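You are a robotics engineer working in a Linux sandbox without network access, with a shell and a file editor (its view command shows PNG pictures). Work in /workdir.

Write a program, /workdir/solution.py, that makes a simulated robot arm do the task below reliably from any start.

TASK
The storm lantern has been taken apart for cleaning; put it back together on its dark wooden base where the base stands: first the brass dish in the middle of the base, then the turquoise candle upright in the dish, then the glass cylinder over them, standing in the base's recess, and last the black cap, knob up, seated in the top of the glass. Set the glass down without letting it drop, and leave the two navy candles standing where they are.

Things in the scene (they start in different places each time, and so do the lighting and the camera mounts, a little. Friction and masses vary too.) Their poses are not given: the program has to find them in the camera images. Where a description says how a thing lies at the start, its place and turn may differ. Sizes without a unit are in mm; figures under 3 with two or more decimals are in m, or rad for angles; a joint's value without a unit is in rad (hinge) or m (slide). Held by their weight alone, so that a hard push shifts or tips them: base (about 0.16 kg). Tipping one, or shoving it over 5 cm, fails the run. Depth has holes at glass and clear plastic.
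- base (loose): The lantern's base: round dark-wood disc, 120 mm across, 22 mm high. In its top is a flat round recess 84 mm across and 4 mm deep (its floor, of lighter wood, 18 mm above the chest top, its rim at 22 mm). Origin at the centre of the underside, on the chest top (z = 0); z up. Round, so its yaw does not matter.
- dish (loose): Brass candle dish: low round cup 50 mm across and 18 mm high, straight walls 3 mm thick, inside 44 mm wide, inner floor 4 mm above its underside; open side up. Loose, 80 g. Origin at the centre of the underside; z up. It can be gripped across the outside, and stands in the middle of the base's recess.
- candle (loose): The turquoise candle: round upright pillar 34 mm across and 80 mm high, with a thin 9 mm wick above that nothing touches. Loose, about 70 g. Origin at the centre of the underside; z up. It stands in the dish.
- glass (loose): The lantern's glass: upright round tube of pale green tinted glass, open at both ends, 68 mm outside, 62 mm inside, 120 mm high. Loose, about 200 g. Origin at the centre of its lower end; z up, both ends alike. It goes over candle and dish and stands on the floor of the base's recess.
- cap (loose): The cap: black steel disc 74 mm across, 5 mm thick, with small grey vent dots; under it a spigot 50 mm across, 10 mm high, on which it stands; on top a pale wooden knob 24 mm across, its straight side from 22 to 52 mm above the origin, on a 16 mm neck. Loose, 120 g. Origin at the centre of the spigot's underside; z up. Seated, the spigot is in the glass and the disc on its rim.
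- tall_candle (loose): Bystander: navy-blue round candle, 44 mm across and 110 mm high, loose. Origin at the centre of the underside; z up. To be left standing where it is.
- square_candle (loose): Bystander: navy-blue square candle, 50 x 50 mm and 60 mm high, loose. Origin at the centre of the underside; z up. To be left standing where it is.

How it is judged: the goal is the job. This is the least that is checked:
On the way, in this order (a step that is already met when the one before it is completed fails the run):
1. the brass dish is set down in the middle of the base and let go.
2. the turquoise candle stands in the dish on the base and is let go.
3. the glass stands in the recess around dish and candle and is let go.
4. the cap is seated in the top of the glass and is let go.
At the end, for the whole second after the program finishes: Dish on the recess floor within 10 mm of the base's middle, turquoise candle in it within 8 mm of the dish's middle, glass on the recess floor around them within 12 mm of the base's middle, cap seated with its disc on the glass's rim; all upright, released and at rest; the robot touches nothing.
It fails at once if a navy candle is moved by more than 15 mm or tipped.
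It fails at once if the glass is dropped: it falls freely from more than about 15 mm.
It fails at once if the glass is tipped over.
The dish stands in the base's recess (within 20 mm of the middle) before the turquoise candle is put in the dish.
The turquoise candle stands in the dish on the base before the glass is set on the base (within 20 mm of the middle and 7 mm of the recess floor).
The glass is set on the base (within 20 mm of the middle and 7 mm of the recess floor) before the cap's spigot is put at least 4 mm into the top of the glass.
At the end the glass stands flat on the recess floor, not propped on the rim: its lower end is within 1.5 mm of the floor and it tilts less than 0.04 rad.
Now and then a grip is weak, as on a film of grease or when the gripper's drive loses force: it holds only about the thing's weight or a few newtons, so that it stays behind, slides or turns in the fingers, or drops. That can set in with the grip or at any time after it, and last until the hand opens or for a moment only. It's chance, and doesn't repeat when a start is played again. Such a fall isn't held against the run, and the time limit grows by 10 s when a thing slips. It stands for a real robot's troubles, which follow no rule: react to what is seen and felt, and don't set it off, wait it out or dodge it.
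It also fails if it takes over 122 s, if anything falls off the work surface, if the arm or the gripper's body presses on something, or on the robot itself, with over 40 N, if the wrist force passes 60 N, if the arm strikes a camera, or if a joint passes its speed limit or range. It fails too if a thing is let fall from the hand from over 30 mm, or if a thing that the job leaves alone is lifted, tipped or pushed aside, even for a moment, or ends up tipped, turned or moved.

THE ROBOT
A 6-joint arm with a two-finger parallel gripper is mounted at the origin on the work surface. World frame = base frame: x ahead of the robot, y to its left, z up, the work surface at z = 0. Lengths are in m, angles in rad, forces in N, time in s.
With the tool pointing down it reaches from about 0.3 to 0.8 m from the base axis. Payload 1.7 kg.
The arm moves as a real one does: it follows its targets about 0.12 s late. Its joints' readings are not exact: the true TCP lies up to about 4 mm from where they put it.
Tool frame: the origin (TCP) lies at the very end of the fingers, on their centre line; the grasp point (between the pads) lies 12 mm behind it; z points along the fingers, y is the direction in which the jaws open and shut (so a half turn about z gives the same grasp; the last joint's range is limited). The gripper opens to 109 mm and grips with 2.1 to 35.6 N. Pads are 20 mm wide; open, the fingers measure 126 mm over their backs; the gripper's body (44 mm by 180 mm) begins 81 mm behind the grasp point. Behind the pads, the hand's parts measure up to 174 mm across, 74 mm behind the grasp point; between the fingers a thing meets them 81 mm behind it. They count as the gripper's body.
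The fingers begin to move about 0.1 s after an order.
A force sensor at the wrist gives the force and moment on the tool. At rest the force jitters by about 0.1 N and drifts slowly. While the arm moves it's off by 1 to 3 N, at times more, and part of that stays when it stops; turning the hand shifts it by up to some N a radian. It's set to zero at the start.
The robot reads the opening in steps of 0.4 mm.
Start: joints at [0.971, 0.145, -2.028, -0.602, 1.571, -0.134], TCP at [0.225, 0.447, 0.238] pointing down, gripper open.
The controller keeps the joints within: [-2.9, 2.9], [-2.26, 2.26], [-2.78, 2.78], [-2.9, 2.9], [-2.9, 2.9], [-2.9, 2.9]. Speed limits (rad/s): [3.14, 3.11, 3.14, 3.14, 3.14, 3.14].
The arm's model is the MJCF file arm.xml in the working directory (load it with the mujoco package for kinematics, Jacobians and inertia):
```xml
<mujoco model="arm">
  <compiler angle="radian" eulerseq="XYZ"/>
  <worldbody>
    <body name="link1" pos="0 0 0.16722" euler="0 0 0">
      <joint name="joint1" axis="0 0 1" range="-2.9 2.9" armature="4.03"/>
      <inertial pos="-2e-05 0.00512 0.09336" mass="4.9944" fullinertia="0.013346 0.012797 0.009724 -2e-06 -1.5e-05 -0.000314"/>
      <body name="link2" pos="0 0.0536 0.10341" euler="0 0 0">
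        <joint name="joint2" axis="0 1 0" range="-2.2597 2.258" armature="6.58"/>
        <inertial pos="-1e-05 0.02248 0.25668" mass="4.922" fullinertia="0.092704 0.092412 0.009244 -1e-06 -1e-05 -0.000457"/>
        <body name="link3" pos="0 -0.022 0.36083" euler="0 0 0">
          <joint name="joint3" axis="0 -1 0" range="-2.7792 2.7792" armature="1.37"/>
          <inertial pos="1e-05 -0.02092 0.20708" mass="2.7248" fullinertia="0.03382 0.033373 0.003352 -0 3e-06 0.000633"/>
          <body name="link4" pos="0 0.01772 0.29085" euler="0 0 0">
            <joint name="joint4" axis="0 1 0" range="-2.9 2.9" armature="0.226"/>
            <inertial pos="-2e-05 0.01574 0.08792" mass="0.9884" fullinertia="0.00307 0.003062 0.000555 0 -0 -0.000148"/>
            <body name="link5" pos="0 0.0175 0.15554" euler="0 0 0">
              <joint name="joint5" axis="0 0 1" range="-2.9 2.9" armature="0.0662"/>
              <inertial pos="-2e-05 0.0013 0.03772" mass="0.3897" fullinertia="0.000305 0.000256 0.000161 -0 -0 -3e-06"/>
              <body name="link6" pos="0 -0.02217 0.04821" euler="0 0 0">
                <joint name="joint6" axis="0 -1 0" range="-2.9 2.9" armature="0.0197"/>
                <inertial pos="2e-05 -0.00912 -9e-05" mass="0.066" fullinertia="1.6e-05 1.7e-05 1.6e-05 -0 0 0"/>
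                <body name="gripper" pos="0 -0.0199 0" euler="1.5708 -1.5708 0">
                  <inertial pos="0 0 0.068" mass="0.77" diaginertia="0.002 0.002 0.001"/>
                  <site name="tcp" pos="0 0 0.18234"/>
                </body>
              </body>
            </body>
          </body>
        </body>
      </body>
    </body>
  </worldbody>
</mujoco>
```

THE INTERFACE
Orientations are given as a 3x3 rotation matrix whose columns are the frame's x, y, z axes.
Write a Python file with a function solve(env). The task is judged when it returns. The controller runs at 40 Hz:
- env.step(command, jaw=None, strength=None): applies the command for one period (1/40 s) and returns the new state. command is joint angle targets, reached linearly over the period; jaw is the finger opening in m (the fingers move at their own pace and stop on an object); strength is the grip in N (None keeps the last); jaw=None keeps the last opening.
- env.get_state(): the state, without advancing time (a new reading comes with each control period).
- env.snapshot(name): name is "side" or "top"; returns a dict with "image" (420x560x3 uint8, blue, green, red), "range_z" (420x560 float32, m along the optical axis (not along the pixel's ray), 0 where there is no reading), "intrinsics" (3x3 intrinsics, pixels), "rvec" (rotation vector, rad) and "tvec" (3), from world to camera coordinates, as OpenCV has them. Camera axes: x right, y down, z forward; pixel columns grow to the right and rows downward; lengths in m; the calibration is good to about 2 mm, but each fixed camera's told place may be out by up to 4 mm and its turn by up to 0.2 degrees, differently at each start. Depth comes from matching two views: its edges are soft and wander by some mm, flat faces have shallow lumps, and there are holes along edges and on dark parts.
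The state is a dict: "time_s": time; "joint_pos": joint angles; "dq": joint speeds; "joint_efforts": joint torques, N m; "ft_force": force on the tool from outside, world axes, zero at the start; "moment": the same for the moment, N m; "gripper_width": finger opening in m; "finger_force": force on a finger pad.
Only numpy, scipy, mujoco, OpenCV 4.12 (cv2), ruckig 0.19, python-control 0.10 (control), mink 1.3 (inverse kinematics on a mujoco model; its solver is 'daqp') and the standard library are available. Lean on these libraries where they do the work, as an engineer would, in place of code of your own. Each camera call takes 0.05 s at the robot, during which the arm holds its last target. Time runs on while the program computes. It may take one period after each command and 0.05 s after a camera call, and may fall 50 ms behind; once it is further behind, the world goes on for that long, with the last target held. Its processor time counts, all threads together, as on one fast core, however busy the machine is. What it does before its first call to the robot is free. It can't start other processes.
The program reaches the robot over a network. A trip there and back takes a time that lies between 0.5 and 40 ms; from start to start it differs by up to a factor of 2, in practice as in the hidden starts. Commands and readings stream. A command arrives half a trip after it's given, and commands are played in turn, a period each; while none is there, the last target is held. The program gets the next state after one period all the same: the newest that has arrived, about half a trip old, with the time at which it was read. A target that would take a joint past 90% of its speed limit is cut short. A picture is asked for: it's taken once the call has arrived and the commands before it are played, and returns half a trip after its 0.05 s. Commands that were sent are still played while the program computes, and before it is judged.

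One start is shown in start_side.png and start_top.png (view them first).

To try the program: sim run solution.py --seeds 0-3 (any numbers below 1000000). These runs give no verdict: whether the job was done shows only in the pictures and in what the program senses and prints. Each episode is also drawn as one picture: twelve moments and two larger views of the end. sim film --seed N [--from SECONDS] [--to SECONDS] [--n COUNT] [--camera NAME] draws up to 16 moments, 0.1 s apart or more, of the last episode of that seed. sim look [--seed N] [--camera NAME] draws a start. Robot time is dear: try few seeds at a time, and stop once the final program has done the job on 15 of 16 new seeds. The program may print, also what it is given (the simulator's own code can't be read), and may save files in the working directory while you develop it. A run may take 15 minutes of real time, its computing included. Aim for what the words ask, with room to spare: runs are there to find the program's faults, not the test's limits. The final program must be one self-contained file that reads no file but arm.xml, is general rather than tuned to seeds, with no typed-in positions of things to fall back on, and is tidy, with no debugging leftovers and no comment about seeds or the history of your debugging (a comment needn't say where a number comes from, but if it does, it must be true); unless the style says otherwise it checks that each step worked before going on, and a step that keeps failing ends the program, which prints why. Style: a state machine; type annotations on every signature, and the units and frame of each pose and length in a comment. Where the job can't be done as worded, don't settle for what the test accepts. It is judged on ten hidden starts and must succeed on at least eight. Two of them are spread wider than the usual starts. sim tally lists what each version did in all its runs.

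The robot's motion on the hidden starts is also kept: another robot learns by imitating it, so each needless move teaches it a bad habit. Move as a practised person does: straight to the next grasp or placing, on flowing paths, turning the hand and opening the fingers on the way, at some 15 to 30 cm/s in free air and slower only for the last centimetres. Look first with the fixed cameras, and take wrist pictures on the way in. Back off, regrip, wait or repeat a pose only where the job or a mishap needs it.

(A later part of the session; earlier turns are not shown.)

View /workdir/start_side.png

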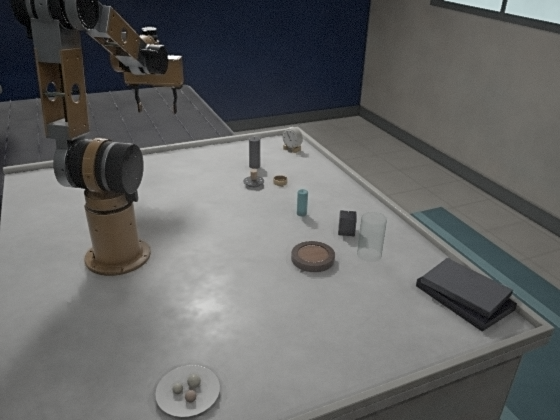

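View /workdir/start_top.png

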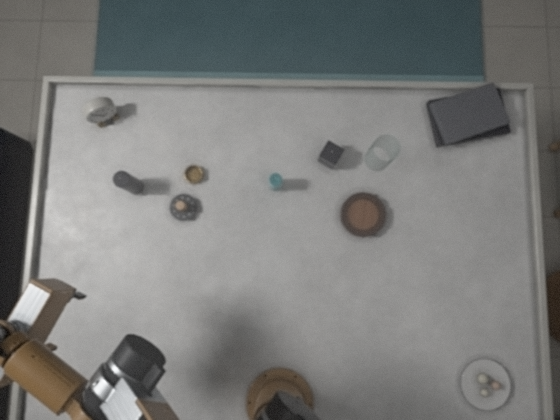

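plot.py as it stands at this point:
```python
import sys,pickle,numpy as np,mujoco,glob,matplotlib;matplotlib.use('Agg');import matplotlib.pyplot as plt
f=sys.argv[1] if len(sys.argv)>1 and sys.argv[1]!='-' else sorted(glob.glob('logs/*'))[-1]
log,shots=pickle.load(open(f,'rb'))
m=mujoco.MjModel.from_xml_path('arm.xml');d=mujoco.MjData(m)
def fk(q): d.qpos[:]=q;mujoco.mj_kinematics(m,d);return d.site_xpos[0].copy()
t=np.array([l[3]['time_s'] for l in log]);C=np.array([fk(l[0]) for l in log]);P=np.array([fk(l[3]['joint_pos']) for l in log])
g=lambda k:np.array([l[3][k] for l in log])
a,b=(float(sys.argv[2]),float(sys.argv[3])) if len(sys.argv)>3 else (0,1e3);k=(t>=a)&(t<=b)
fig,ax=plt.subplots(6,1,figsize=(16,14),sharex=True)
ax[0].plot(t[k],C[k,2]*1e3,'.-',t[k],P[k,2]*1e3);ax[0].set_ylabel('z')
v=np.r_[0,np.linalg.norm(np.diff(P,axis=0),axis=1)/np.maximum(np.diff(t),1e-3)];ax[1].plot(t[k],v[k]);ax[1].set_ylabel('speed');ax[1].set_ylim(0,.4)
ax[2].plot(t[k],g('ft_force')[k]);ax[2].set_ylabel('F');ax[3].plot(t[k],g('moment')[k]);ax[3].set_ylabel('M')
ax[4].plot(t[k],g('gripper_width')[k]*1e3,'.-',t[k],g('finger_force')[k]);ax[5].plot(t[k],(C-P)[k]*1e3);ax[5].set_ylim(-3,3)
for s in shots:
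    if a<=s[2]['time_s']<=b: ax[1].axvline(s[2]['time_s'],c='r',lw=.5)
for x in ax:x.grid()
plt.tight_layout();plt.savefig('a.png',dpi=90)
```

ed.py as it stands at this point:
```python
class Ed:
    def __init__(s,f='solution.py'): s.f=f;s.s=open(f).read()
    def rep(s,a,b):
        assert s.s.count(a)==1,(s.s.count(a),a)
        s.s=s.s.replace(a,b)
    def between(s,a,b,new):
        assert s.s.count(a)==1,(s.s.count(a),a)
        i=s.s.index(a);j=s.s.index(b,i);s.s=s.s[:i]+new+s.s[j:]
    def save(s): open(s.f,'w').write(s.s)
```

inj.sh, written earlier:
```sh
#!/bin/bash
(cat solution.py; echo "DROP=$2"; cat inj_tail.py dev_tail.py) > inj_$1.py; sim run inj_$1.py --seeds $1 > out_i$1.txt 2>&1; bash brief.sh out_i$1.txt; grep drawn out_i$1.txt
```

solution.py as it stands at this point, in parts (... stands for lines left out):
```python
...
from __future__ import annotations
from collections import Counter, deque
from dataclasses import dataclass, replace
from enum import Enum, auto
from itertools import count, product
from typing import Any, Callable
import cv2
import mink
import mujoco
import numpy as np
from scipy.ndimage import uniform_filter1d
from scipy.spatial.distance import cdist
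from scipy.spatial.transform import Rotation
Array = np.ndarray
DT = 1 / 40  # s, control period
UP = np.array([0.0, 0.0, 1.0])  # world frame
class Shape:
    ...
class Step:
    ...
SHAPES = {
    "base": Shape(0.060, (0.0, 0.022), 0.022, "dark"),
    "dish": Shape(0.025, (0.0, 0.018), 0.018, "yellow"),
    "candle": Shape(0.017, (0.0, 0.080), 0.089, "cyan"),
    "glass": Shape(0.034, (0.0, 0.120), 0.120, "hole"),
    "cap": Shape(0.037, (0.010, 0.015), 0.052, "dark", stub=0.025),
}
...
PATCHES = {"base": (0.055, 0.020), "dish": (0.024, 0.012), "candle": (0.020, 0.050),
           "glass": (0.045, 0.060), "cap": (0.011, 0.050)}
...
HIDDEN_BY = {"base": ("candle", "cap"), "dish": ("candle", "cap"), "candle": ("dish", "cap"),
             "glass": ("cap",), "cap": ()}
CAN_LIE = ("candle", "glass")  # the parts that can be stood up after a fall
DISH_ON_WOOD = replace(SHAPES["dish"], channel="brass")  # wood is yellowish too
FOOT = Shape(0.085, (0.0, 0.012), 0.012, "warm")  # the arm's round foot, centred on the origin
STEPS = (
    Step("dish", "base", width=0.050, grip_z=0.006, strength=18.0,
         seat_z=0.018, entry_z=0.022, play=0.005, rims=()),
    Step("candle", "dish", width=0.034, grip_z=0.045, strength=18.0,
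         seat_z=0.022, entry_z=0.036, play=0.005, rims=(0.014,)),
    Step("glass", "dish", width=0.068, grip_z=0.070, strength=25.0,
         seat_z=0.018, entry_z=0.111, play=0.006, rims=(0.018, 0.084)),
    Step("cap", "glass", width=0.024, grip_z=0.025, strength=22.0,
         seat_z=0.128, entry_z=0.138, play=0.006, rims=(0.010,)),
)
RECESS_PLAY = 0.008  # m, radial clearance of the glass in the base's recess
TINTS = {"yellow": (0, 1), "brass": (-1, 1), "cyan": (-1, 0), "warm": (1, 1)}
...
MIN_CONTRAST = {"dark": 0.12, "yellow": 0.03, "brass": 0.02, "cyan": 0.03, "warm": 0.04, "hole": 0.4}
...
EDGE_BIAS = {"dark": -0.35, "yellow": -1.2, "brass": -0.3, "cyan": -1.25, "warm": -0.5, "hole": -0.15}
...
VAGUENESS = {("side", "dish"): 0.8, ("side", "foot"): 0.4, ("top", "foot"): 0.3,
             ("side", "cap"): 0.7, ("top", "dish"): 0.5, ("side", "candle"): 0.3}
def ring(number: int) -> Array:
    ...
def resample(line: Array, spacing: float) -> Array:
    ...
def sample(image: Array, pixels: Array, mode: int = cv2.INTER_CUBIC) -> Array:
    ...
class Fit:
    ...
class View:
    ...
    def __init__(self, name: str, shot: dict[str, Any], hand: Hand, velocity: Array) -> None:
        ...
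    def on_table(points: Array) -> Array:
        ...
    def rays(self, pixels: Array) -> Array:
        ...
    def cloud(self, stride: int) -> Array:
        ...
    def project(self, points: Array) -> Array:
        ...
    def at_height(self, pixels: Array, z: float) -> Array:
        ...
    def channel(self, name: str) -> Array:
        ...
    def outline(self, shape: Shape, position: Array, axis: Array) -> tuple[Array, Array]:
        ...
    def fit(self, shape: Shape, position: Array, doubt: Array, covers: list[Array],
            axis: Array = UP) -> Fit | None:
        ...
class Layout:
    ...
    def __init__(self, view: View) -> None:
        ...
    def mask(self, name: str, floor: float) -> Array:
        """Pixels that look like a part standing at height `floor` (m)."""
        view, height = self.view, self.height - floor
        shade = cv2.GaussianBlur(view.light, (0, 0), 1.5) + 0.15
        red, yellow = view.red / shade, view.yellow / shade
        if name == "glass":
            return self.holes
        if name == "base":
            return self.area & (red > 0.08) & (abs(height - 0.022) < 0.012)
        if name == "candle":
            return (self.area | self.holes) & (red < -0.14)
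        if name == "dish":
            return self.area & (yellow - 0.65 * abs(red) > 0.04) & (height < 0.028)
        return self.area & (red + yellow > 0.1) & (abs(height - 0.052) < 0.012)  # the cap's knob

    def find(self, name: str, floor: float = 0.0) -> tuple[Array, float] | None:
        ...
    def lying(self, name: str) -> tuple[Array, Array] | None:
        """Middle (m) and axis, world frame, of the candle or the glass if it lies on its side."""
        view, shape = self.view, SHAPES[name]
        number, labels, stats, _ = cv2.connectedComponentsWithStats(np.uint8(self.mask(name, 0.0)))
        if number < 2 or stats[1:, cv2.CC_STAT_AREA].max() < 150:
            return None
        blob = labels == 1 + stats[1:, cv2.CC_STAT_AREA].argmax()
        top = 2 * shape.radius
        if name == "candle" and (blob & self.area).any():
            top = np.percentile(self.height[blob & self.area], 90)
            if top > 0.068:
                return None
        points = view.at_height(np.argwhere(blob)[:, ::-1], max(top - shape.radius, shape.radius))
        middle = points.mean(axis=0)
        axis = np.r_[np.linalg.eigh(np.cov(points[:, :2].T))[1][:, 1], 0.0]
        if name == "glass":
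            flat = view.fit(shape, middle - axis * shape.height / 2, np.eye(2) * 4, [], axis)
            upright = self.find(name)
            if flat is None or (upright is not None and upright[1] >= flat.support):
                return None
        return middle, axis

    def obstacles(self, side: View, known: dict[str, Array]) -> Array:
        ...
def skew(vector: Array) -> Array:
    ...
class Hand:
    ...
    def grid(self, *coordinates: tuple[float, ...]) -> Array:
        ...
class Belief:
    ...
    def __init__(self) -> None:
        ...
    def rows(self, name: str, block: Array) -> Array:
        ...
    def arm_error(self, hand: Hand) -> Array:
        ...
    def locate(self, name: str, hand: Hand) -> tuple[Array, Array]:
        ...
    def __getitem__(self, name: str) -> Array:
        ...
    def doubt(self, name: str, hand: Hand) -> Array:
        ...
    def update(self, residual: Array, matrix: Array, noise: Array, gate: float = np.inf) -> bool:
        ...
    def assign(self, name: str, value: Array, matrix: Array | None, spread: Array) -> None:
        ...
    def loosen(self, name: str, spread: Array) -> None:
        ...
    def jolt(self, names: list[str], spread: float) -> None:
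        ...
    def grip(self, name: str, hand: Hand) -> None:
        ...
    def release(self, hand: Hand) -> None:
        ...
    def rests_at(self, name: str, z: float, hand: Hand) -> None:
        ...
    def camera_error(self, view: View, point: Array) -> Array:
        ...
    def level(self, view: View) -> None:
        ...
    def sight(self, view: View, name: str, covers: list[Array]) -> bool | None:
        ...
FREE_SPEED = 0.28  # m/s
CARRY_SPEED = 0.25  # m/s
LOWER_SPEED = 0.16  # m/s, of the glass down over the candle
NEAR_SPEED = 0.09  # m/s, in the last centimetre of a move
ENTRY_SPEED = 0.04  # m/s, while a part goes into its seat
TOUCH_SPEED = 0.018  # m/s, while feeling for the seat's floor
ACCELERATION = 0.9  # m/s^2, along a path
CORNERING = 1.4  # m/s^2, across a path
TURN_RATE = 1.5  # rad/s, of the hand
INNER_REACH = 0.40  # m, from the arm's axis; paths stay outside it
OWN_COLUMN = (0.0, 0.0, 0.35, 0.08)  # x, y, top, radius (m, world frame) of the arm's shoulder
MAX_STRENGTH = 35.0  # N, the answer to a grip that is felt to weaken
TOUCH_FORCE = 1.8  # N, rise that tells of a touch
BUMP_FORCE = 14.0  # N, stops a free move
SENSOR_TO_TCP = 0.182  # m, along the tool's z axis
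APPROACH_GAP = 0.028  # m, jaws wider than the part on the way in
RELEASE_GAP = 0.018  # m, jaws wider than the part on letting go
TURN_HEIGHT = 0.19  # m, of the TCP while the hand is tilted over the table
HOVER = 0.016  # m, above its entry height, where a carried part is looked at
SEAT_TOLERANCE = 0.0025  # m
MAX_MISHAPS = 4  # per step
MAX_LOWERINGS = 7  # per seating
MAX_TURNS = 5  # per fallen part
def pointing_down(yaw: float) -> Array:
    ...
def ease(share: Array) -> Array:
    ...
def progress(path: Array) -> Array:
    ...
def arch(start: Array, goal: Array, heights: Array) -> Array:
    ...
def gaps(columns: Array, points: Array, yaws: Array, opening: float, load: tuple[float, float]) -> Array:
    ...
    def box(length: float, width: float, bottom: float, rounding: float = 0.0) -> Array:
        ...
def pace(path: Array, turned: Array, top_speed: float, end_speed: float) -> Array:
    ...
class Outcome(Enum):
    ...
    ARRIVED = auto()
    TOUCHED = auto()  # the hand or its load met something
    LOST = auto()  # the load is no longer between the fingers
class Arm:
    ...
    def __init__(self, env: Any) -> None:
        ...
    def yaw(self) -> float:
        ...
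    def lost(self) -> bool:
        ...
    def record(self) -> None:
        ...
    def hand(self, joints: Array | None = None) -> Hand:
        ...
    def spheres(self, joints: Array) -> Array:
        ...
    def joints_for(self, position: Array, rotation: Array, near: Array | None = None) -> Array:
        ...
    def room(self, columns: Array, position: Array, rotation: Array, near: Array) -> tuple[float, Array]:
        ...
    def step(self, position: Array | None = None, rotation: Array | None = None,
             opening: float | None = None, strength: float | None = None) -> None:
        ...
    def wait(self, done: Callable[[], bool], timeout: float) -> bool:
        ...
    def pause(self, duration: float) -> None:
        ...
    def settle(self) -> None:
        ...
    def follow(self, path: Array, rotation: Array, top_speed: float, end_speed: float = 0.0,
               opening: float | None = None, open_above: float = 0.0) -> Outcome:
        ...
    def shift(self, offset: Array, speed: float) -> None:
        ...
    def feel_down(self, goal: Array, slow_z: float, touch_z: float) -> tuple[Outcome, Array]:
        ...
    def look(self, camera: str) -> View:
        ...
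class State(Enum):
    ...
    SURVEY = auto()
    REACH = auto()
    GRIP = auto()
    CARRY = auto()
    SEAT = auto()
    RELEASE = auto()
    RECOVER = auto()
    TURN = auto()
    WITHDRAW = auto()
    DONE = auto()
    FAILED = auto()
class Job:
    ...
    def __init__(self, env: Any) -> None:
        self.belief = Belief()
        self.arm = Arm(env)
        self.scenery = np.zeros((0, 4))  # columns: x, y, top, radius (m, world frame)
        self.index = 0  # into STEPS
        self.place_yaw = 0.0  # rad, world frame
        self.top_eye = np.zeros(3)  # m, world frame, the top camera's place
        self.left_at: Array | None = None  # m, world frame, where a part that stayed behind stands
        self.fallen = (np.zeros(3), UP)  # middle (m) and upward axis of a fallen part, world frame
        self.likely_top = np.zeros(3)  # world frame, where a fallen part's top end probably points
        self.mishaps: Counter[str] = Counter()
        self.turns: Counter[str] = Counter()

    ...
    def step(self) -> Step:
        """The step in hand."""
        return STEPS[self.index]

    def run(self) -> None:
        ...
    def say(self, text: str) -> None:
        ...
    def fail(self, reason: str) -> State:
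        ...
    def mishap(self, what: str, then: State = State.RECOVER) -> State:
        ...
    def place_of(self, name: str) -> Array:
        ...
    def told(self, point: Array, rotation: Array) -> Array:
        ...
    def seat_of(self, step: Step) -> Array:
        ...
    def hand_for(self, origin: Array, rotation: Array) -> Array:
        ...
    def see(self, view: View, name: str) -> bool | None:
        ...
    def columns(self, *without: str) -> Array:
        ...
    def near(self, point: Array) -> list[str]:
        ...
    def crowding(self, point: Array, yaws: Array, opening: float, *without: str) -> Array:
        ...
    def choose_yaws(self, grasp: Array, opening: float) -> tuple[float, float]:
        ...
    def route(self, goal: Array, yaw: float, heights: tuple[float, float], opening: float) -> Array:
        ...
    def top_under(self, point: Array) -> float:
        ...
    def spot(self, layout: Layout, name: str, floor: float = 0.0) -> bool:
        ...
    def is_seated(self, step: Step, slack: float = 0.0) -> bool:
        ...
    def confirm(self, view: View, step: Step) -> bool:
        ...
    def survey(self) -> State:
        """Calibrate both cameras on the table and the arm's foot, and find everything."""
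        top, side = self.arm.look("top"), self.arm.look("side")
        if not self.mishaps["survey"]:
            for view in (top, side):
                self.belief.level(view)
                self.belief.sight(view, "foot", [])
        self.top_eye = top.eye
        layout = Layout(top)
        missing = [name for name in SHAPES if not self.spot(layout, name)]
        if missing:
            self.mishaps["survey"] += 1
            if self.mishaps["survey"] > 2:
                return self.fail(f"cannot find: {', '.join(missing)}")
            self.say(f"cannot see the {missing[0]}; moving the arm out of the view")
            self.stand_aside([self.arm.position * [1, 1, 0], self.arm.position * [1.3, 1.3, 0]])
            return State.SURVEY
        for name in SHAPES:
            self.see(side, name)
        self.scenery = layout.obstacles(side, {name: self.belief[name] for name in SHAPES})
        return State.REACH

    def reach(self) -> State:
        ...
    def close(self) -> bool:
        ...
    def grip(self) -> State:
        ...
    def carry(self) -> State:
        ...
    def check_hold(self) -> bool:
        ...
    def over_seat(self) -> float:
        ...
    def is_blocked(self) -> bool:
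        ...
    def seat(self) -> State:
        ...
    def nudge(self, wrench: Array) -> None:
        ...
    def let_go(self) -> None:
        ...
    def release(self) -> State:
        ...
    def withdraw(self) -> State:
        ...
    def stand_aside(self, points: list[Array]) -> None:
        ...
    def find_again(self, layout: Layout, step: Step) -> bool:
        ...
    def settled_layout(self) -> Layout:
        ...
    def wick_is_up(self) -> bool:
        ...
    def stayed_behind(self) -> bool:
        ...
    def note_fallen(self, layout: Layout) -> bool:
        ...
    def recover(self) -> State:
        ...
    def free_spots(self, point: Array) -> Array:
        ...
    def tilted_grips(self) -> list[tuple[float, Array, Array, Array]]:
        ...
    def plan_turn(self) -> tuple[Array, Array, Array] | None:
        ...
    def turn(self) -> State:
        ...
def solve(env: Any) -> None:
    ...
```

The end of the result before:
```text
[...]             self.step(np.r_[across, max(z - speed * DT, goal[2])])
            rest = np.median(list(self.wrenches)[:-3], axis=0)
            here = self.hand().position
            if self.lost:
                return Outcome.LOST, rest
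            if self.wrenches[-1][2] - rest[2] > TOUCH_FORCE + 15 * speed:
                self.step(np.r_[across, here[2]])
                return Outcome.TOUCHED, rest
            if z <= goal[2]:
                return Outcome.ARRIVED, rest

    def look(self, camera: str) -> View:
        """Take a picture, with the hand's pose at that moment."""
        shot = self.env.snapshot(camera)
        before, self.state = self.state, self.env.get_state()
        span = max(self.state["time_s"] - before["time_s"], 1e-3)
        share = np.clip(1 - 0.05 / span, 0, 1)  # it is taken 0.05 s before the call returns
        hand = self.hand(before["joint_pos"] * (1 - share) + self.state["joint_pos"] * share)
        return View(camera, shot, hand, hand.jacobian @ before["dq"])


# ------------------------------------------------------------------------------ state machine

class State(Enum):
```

```bash
cd /workdir; for n in 332 934 1101 1110 1289; do sed -n ${n}p solution.py; done; sed -n '/    def seat(self)/,$p' solution.py; python plot.py logs/1799218242367432792.pkl 8 31
```

View /workdir/a.png

```text
        extra = extra[(abs(extra[:, 2] - 0.08) < 0.055) & (extra[:, 0] > 0.15) & (np.hypot(*extra.T[:2]) > 0.25)]
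        at_place = self.crowding(self.seat_of(step) + UP * step.grip_z, yaws, step.width + RELEASE_GAP, step.part)
            outcome, rest = arm.feel_down(goal - UP * (margin + 0.001), goal[2] + margin + 0.022, goal[2] + margin)
                    self.say(f"the {step.part} landed {self.over_seat() * 1000:.0f} mm too high; moving it over")
        for lean, tilt, flip in product(ring(8) if axis[2] else (axis, -axis), np.radians([45, 30, 60, 0]), (1, -1)):
    def seat(self) -> State:
        """Lower the part until it rests; if it lands on a rim, feel which way to move it."""
        arm, step, belief = self.arm, self.step, self.belief
        for _ in range(MAX_LOWERINGS):
            goal = self.hand_for(self.seat_of(step), arm.rotation)
            margin = 0.003 + 2 * belief.doubt(step.part, arm.hand())[2]  # m, along z
            outcome, rest = arm.feel_down(goal - UP * (margin + 0.001), goal[2] + margin + 0.022, goal[2] + margin)
            if outcome is Outcome.LOST:
                return self.mishap(f"the {step.part} slipped out of the fingers")
            if self.over_seat() > SEAT_TOLERANCE:
                arm.pause(0.07)
                wrench = np.mean(list(arm.wrenches)[-3:], axis=0) - rest
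                if wrench[2] < 0.5 * TOUCH_FORCE:  # a real contact lasts
                    continue
                if self.is_blocked():
                    self.say(f"the {step.part} landed {self.over_seat() * 1000:.0f} mm too high; moving it over")
                    self.nudge(wrench)
                    continue
            slide = max(abs(self.over_seat()) - SEAT_TOLERANCE, 0.0)  # m, unseen, in the fingers
            belief.loosen(step.part, UP * slide)
            belief.rests_at(step.part, step.seat_z, arm.hand())
            return State.RELEASE
        return self.fail(f"the {step.part} does not go into its seat")

    def nudge(self, wrench: Array) -> None:
        """Lift the part off a rim and shift it as the contact's force and moment (world axes) suggest."""
        arm, step = self.arm, self.step
        force, moment = wrench[:3], wrench[3:]
        drop = SENSOR_TO_TCP + self.belief[step.part][2]  # m, from the sensor down to the contact
        contact = np.array([-moment[1] - drop * force[0], moment[0] - drop * force[1], 0.0])
        over_peg = step.part == "glass" and self.over_seat() > 0.010  # the other parts go into holes
        off = contact / max(np.linalg.norm(contact), 1e-9) * 0.8 * step.play * (-1 if over_peg else 1)
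        self.belief.mean[self.belief.slots[step.part]] += arm.rotation.T @ off
        self.belief.loosen(step.part, np.array([0.002, 0.002, 0.0]))
        arm.shift(UP * 0.007, NEAR_SPEED)
        arm.shift(-off, NEAR_SPEED)

    def let_go(self) -> None:
        """Open the fingers clear of whatever they hold."""
        arm = self.arm
        shut_on = arm.state["gripper_width"] if arm.opening == 0 else 0.0  # m
        opening = max(self.step.width, shut_on) + RELEASE_GAP
        if self.belief.held:
            self.belief.release(arm.hand())
        arm.load_width = 0.0
        arm.step(opening=max(opening, arm.opening))
        arm.wait(lambda: arm.state["gripper_width"] > opening - 0.7 * RELEASE_GAP, 0.8)

    def release(self) -> State:
        """Let go of the seated part and check that it stands where it should."""
        step = self.step
        self.let_go()
        if not self.confirm(self.arm.look("side"), step):
            return self.mishap(f"the {step.part} did not stay in its seat")
        off = np.linalg.norm((self.belief[step.part] - self.belief[step.target])[:2])
        self.say(f"the {step.part} is set down, {off * 1000:.1f} mm from the middle of the {step.target}")
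        if step is STEPS[-1]:
            return State.WITHDRAW
        self.index += 1
        return State.REACH

    def withdraw(self) -> State:
        """Lift the hand off the lantern and check the whole of it."""
        arm = self.arm
        arm.shift(UP * 0.07, FREE_SPEED)
        view = arm.look("side")
        for step in STEPS[1:]:
            if not self.confirm(view, step):
                return self.mishap(f"the {step.part} is not in its place")
        self.say("the lantern is assembled")
        return State.DONE

    # -- recovery

    def stand_aside(self, points: list[Array]) -> None:
        """Move the empty hand to the nearest place that leaves points (m, world frame) in top view."""
        arm = self.arm
        lines = np.vstack([resample(np.array([point, self.top_eye]), 0.03) for point in points])
        here = np.arctan2(arm.position[1], arm.position[0])
        best, best_cost = arm.position, np.inf
        for bearing in np.arange(-1.4, 1.41, 0.2):
            spot = np.array([0.42 * np.cos(bearing), 0.42 * np.sin(bearing), 0.22])
            joints = arm.joints_for(spot, pointing_down(arm.yaw))
            room = cdist(arm.spheres(joints)[:, :3], lines).min()
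            cost = abs(bearing - here) + 100 * max(0.13 - room, 0) + 100 * (abs(joints[5]) > 2.7)
            if cost < best_cost:
                best, best_cost = spot, cost
        tilted = arm.rotation[2, 2] > -0.95
        leave = max(self.top_under(arm.position), arm.position[2], TURN_HEIGHT if tilted else 0.0) + 0.02
        arm.follow(self.route(best, arm.yaw, (leave, 0.0), arm.opening), pointing_down(arm.yaw), FREE_SPEED)
        arm.settle()

    def find_again(self, layout: Layout, step: Step) -> bool:
        """Search for a part that may have fallen anywhere: on the lantern or on the table."""
        found = layout.find(step.part, step.seat_z)
        on_lantern = found is not None and np.linalg.norm((found[0] - self.belief["base"])[:2]) < 0.05
        return self.spot(layout, step.part, step.seat_z if on_lantern else 0.0)

    def settled_layout(self) -> Layout:
        """The top view, once the part in hand has stopped rolling."""
        arm, last = self.arm, None
        for _ in range(12):
            layout = Layout(arm.look("top"))
            pose = layout.lying(self.step.part) if self.step.part in CAN_LIE else None
            if pose is None or (last is not None and np.linalg.norm(pose[0] - last) < 0.0015):
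                break
            last = pose[0]
            arm.pause(0.2)
        return layout

    def wick_is_up(self) -> bool:
        """Whether the standing candle's upper face shows the wick's hollow; its underside is plain."""
        face = self.belief["candle"] + UP * SHAPES["candle"].band[1]
        spots = np.vstack([ring(16) * radius for radius in (0.001, 0.003, 0.005, 0.007, 0.009)])
        views = [self.arm.look("top") for _ in range(6)]
        face += self.belief.camera_error(views[0], face) @ self.belief.mean
        light = np.mean([sample(view.light, view.project(face + spots)[None])[0] for view in views], axis=0)
        design = np.c_[spots[:, :2], np.ones(len(spots))]
        relief = np.std(light - design @ np.linalg.lstsq(design, light, rcond=None)[0])
        return relief > 0.011

    def stayed_behind(self) -> bool:
        """Whether the side view shows a part that slipped at once still standing where it was."""
        last, self.left_at = self.left_at, None
        if last is None:
            return False
        self.belief.assign(self.step.part, last, None, np.array([0.003, 0.003, 0.0002]))
        self.arm.settle()
        return bool(self.see(self.arm.look("side"), self.step.part))

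    def note_fallen(self, layout: Layout) -> bool:
        """Whether the candle or the glass lies on its side; if so, its step is taken up."""
        for index in sorted(range(len(STEPS)), key=lambda index: index != self.index):
            pose = layout.lying(STEPS[index].part) if STEPS[index].part in CAN_LIE else None
            if pose is not None:
                middle, axis = pose
                error = self.belief.camera_error(layout.view, middle) @ self.belief.mean
                self.fallen = (middle - error * [1, 1, 0], axis if axis @ self.likely_top >= 0 else -axis)
                self.index = index
                return True
        return False

    def recover(self) -> State:
        """Open the hand, look at the table again and go on with the first part that is not seated."""
        belief, step, done = self.belief, self.step, STEPS[:self.index]
        self.let_go()
        if self.stayed_behind():
            return State.REACH
        self.stand_aside([belief[step.part] * [1, 1, 0], belief["base"]])
        layout = self.settled_layout()
        top, side = layout.view, self.arm.look("side")
        belief.jolt(["base"] + [other.part for other in done], 0.006)
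        for other in STEPS:
            belief.jolt([other.part], 0.0007 if other in done else 0.003)
        for view in (top, side):
            self.see(view, "base")
        if self.note_fallen(layout):
            return State.TURN
        for other in reversed(STEPS):
            if other.part == "dish" and self.is_seated(STEPS[1], SEAT_TOLERANCE):
                continue  # the candle hides it and keeps it in place
            moved = other is step or self.see(top, other.part) is False
            if moved and not self.find_again(layout, other):
                return self.mishap(f"cannot find the {other.part} standing upright")
            self.see(side, other.part)
        if step.part == "candle" and self.turns["candle"] and not self.wick_is_up():
            self.fallen = (belief["candle"] + UP * SHAPES["candle"].band[1] / 2, -UP)
            return State.TURN
        seated = [self.is_seated(other, SEAT_TOLERANCE if other in done else 0.0) for other in STEPS]
        if all(seated):
            self.say("the lantern is assembled")
            return State.DONE
        self.index = seated.index(False)
        if any(seated[self.index:]):
            return self.fail(f"the {self.step.part} is out of place under a later part")
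        return State.REACH

    def free_spots(self, point: Array) -> Array:
        """The open places on the table (m, world frame) that are handiest from a point."""
        spots = np.array([[reach * np.cos(bearing), reach * np.sin(bearing), 0.0]
                          for reach in (0.4, 0.48, 0.56) for bearing in np.arange(-1.1, 1.11, 0.15)])
        columns = self.columns(self.step.part)
        room = (cdist(spots[:, :2], columns[:, :2]) - columns[:, 3]).min(axis=1)
        cost = abs(np.linalg.norm((spots - point)[:, :2], axis=1) - 0.15) + 20 * np.maximum(0.11 - room, 0)
        return spots[np.argsort(cost)[:3]]

    def tilted_grips(self) -> list[tuple[float, Array, Array, Array]]:
        """Ways to take the fallen part, best first.

        Each is a cost, the tool's rotation, the joints (rad) and the quarter turn that follows
        (world frame). A part with no room for a tilted hand is only moved into the open.
        """
        arm, (middle, axis) = self.arm, self.fallen
        columns, grips = self.columns(self.step.part), []
        for lean, tilt, flip in product(ring(8) if axis[2] else (axis, -axis), np.radians([45, 30, 60, 0]), (1, -1)):
            jaw, fingers = flip * np.cross(UP, lean), -np.cos(tilt) * UP - np.sin(tilt) * lean
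            rotation = np.column_stack([np.cross(jaw, fingers), jaw, fingers])
            room, joints = arm.room(columns, middle, rotation, arm.command)
            tips = middle + np.outer([-0.5, 0.5], jaw) * (self.step.width + APPROACH_GAP)
            if room < 0.004 or (cdist(tips[:, :2], columns[:, :2]) < columns[:, 3] + 0.004).any():
                continue
            wick_down = self.step.part == "candle" and lean @ axis < -0.5
            cost = (abs(joints - arm.command).max() + 3 * abs(tilt - np.pi / 4) + 100 * max(0.025 - room, 0)
                    + 10 * (tilt == 0) + 20 * wick_down)
            turn = Rotation.from_rotvec(np.cross(lean, UP) * np.pi / 2 * (tilt > 0))
            grips.append((cost, rotation, joints, turn.as_matrix()))
        return sorted(grips, key=lambda grip: grip[0])

    def plan_turn(self) -> tuple[Array, Array, Array] | None:
        """Tool rotations to take the fallen part and to set it down, and its new middle (m, world frame)."""
        arm, shape, (middle, axis) = self.arm, SHAPES[self.step.part], self.fallen
        columns, spots = self.columns(self.step.part), self.free_spots(middle)
        for _, pick, start, turn in self.tilted_grips()[:6]:
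            rest = UP * (shape.band[1] / 2 if abs(turn[2] @ axis) > 0.5 else shape.radius)
            plans = []
            for spot, heading in product(spots, np.radians(np.arange(-150, 181, 30))):
                place = Rotation.from_rotvec(UP * heading).as_matrix() @ turn @ pick
                swing = Rotation.from_matrix(place @ pick.T).as_rotvec()
                least, joints = 1.0, start
                for share, z in ((0.33, TURN_HEIGHT), (0.67, TURN_HEIGHT), (1.0, rest[2])):
                    point = np.r_[(middle + (spot - middle) * share)[:2], z]
                    rotation = Rotation.from_rotvec(swing * share).as_matrix() @ pick
                    room, joints = arm.room(columns, point, rotation, joints)
                    least = min(least, room)
                    if least < 0.015:
                        break
                else:
                    outwards = place @ pick.T @ axis @ spot / np.linalg.norm(spot)  # eases a next turn
                    cost = abs(joints - start).sum() + 100 * max(0.04 - least, 0) - 4 * outwards
                    plans.append((cost, place, spot + rest))
            if plans:
                return pick, *min(plans, key=lambda plan: plan[0])[1:]
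        return None

    def turn(self) -> State:
        """Take a fallen part with a tilted hand, give it a quarter turn and set it on the table."""
        arm, step, (middle, axis) = self.arm, self.step, self.fallen
        self.turns[step.part] += 1
        plan = self.plan_turn() if self.turns[step.part] <= MAX_TURNS else None
        if plan is None:
            return self.fail(f"the {step.part} has fallen over and cannot be stood up")
        pick, place, goal = plan
        self.say(f"the {step.part} is not upright; turning it")
        self.belief.assign(step.part, middle * [1, 1, 0], None, np.full(3, 0.005))
        path = arch(arm.position, self.told(middle - UP * 0.002, pick), np.array([0.0, TURN_HEIGHT - 0.04]))
        outcome = arm.follow(path, pick, FREE_SPEED, opening=step.width + APPROACH_GAP)
        if outcome is Outcome.TOUCHED or not self.close():
            return self.mishap(f"could not take hold of the fallen {step.part}")
        target = self.told(goal, place)
        path = arch(arm.position, target + UP * 0.025, np.full(2, TURN_HEIGHT - 0.03))
        self.belief.assign(step.part, goal * [1, 1, 0], None, np.full(3, 0.005))
        self.likely_top = place @ pick.T @ axis
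        if arm.follow(path, place, CARRY_SPEED, ENTRY_SPEED) is Outcome.LOST:
            return self.mishap(f"the {step.part} slipped out of the fingers")
        arm.feel_down(target - UP * 0.012, target[2] + 0.025, target[2] + 0.008)
        return State.RECOVER


def solve(env: Any) -> None:
    """Assemble the lantern."""
    Job(env).run()
```

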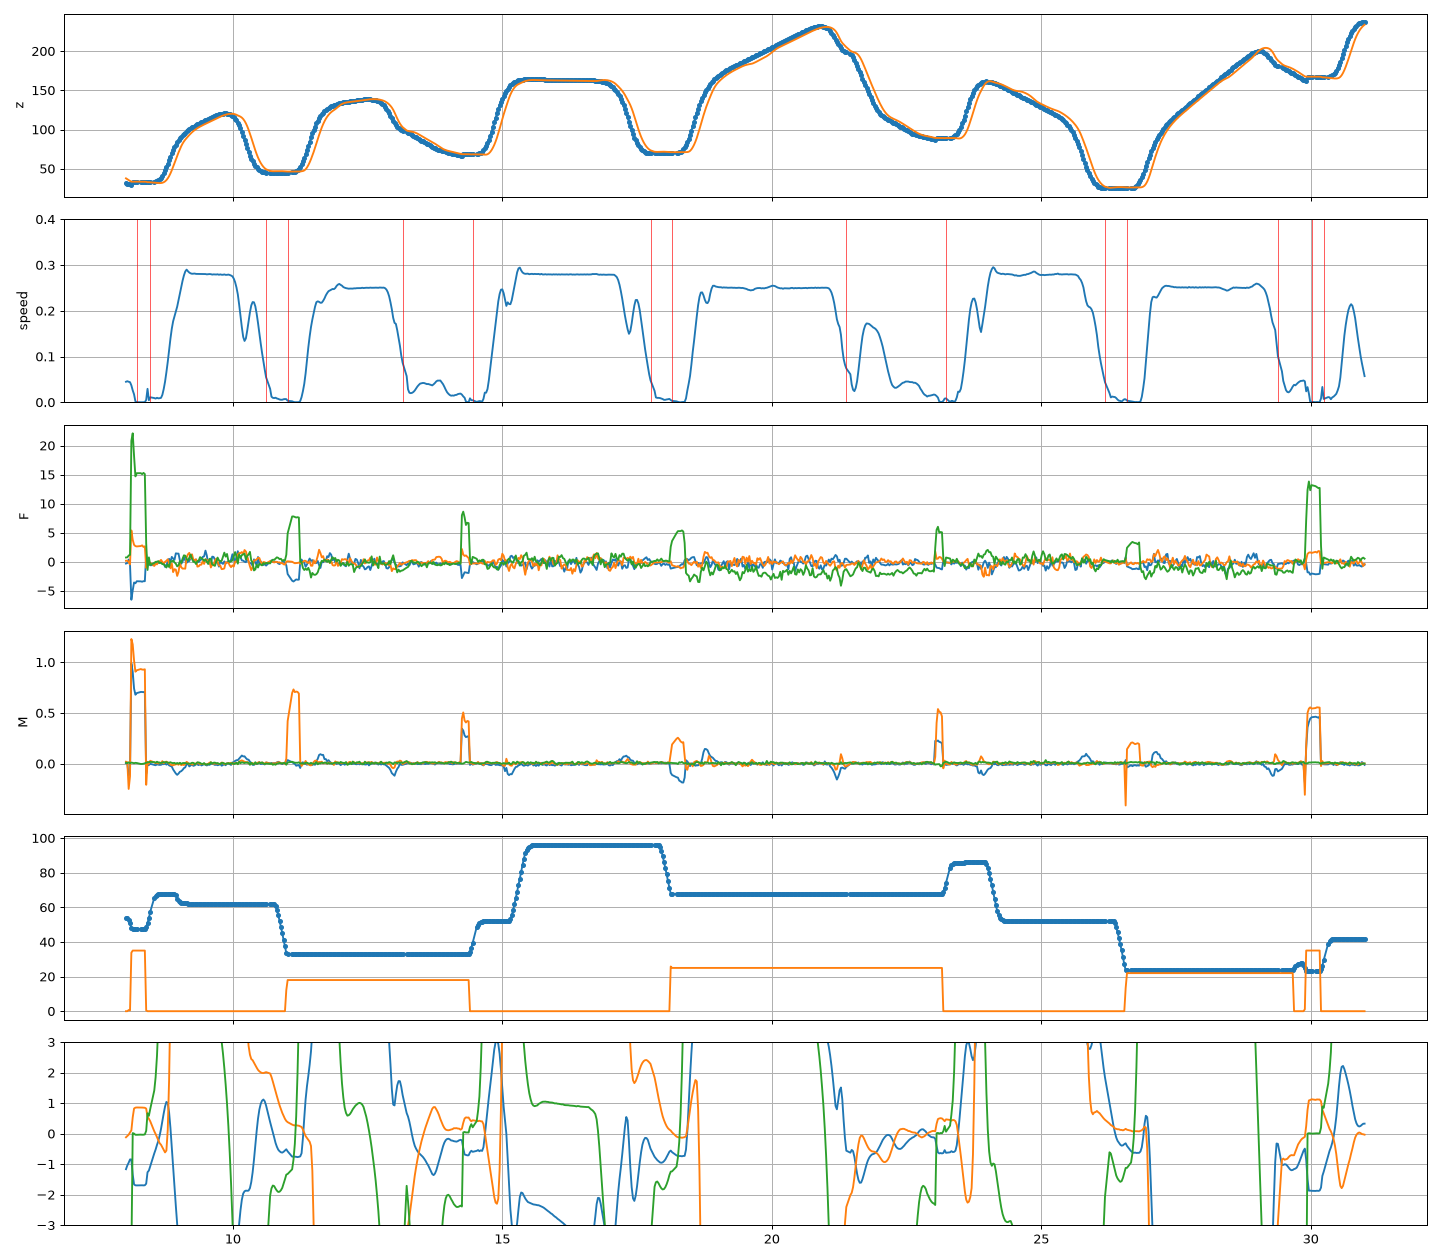

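```bash
cd /workdir; python - <<'E'
from ed import Ed
e=Ed('src.py')
e.rep('''        if name == "candle" and (blob & self.area).any():
''','''        has_depth = self.area[blob].mean() > 0.6
        if has_depth:
''')
e.rep('''        if name == "glass":
            flat =''','''        if not has_depth:
            flat =''')
e.rep("if flat is None or (upright is not None and upright[1] >= flat.support):","if flat is None or flat.support <= max(0.6, upright[1] if upright else 0.0):")
e.rep("        top = 2 * shape.radius\n","        top = 2 * shape.radius  # m\n")
e.between('    def note_fallen(','    def recover(self)','''    def note_fallen(self, layout: Layout, side: View) -> bool:
        """Whether the candle or the glass lies on its side; if so, its step is taken up."""
        for step in sorted(STEPS, key=lambda other: other is not self.step):
            pose = layout.lying(step.part) if step.part in CAN_LIE else None
            if pose is None:
                continue
            if step is self.step or (self.see(layout.view, step.part) is False and not self.see(side, step.part)):
                middle, axis = pose
                error = self.belief.camera_error(layout.view, middle) @ self.belief.mean
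                self.fallen = (middle - error * [1, 1, 0], axis if axis @ self.likely_top >= 0 else -axis)
                self.index = STEPS.index(step)
                return True
        return False

'''.replace('''            if step is self.step or (self.see(layout.view, step.part) is False and not self.see(side, step.part)):
''','''            gone = self.see(layout.view, step.part) is False and not self.see(side, step.part)
            if step is self.step or gone:
'''.replace("gone = self.see(layout.view, step.part) is False and not self.see(side, step.part)\n            if step is self.step or gone:","if step is self.step or (self.see(layout.view, step.part) is False\n                                     and not self.see(side, step.part)):")))
e.rep("self.note_fallen(layout)","self.note_fallen(layout, side)")
e.rep('''        self.stand_aside([belief[step.part] * [1, 1, 0], belief["base"]])
''','''        self.stand_aside([belief[step.part] * [1, 1, 0], belief["base"], *self.unseen])
        self.unseen = []
''')
e.rep('''            if moved and not self.find_again(layout, other):
''','''            if moved and not self.find_again(layout, other):
                self.unseen = self.under_hand()
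''')
e.rep("self.stand_aside([self.arm.position * [1, 1, 0], self.arm.position * [1.3, 1.3, 0]])","self.stand_aside(self.under_hand())")
e.rep('''    def stand_aside(''','''    def under_hand(self) -> list[Array]:
        """Points on the table (m, world frame) that the hand hides from the top camera."""
        return [self.arm.position * [scale, scale, 0] for scale in (1.0, 1.3)]

    def stand_aside(''')
e.rep("        self.mishaps: Counter[str]","        self.unseen: list[Array] = []  # m, world frame, places that the next look has to include\n        self.mishaps: Counter[str]")
e.rep('''        extra = extra[(abs(extra[:, 2] - 0.08) < 0.055) & (extra[:, 0] > 0.15) & (np.hypot(*extra.T[:2]) > 0.25)]
''','''        x, y, z = extra.T
        extra = extra[(z > 0.025) & (z < 0.135) & (x > 0.15) & (np.hypot(x, y) > 0.25)]
''')
e.rep('''        at_place = self.crowding(self.seat_of(step) + UP * step.grip_z, yaws, step.width + RELEASE_GAP, step.part)
''','''        placing = self.seat_of(step) + UP * step.grip_z
        at_place = self.crowding(placing, yaws, step.width + RELEASE_GAP, step.part)
''')
e.rep("arm.feel_down(goal - UP * (margin + 0.001), goal[2] + margin + 0.022, goal[2] + margin)","arm.feel_down(goal - UP * (margin + 0.001),\n                                          goal[2] + margin + 0.022, goal[2] + margin)")
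e.rep('''self.say(f"the {step.part} landed {self.over_seat() * 1000:.0f} mm too high; moving it over")''','''self.say(f"the {step.part} landed {self.over_seat() * 1000:.0f} mm high; moving it over")''')
e.rep('''        for lean, tilt, flip in product(ring(8) if axis[2] else (axis, -axis), np.radians''','''        leans = ring(8) if axis[2] else (axis, -axis)  # the side that the turn brings to the top
        for lean, tilt, flip in product(leans, np.radians''')
e.rep('"""The top view, once the part in hand has stopped rolling."""','"""The top view, once the present step\'s part has stopped rolling."""')
e.rep('"""The step in hand."""','"""The present step."""')
e.save()
E
grep -v "# DEV" src.py > solution.py; awk 'length>112{print FNR": "length}' solution.py
python - <<'E'
import ast
t=ast.parse(open('/workdir/solution.py').read())
for n in ast.walk(t):
    if isinstance(n,ast.FunctionDef):
        a=n.args;al=a.args+([a.vararg] if a.vararg else [])
        if n.returns is None or any(x.annotation is None and x.arg!='self' for x in al): print('untyped',n.name)
src=open('/workdir/solution.py').read();import re
for n in ast.walk(t):
    nm=n.name if isinstance(n,(ast.FunctionDef,ast.ClassDef)) else n.id if isinstance(n,ast.Name) and n.id.isupper() else n.asname or n.name if isinstance(n,ast.alias) else None
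    if nm and len(re.findall(r'\b'+nm+r'\b',src))<2: print('unused',nm)
E
./inj.sh 24 "{'candle':1.1,'cap':1.0};OFF={};LATE={}"
```

```text
unused annotations
unused __getitem__
seed 24: ran (37.24 s, 0.1 s of it while the program computed)
  peaks : {'wrist_N': 6.78, 'joint_speed': 0.31}
        FALTER 3.48
        FALTER 5.16
        seat TOUCHED above -1.5 margin 13.1 [-0.1101  0.1885  1.8626  0.0324  0.0524 -0.0046] [ 0.4821  0.0451 -1.5372]
    [  6.54 s] the dish is set down, 0.5 mm from the middle of the base
        FALTER 9.22
    [  9.74 s] the candle slipped out of the fingers
    9.74 RECOVER candle
    INJECT candle [0.4908 0.3121 0.1313]
        seat TOUCHED above 1.2 margin 5.7 [-2.1306  0.2592  7.4395  0.0371  0.4741 -0.0135] [0.8145 0.048  1.227 ]
    [ 14.96 s] the candle is set down, 1.1 mm from the middle of the dish
        seat TOUCHED above 0.2 margin 5.3 [-0.7204  0.29    6.0901  0.0213  0.2504  0.0023] [0.7383 0.0289 0.1759]
    [ 22.12 s] the glass is set down, 1.4 mm from the middle of the dish
    INJECT cap [ 0.55   -0.3404  0.1203]
        FALTER 26.82
    [ 27.27 s] the cap slipped out of the fingers
    27.27 RECOVER cap
        seat TOUCHED above 0.1 margin 5.8 [-0.4818  0.1291  5.0022  0.0309  0.1693 -0.0001] [ 0.5458 -0.1382  0.1151]
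    [ 35.17 s] the cap is set down, 0.6 mm from the middle of the glass
    [ 35.94 s] the lantern is assembled
    {'base': ([0., 0., 0.]), 'dish': ([ 0.62  ,  2.7841, 18.1422]), 'candle': ([ 2.1298,  3.78  , 22.1219]), 'glass': ([ 0.7558,  1.7089, 17.8188]), 'cap': ([  1.28  ,   1.669 , 128.0366])} [ 0.7137  0.0861 -0.    ]
    LOG logs/1799218444917893009.pkl
1 run
seed 24 drawn, picture: /workdir/pics/film_40_24.png
```

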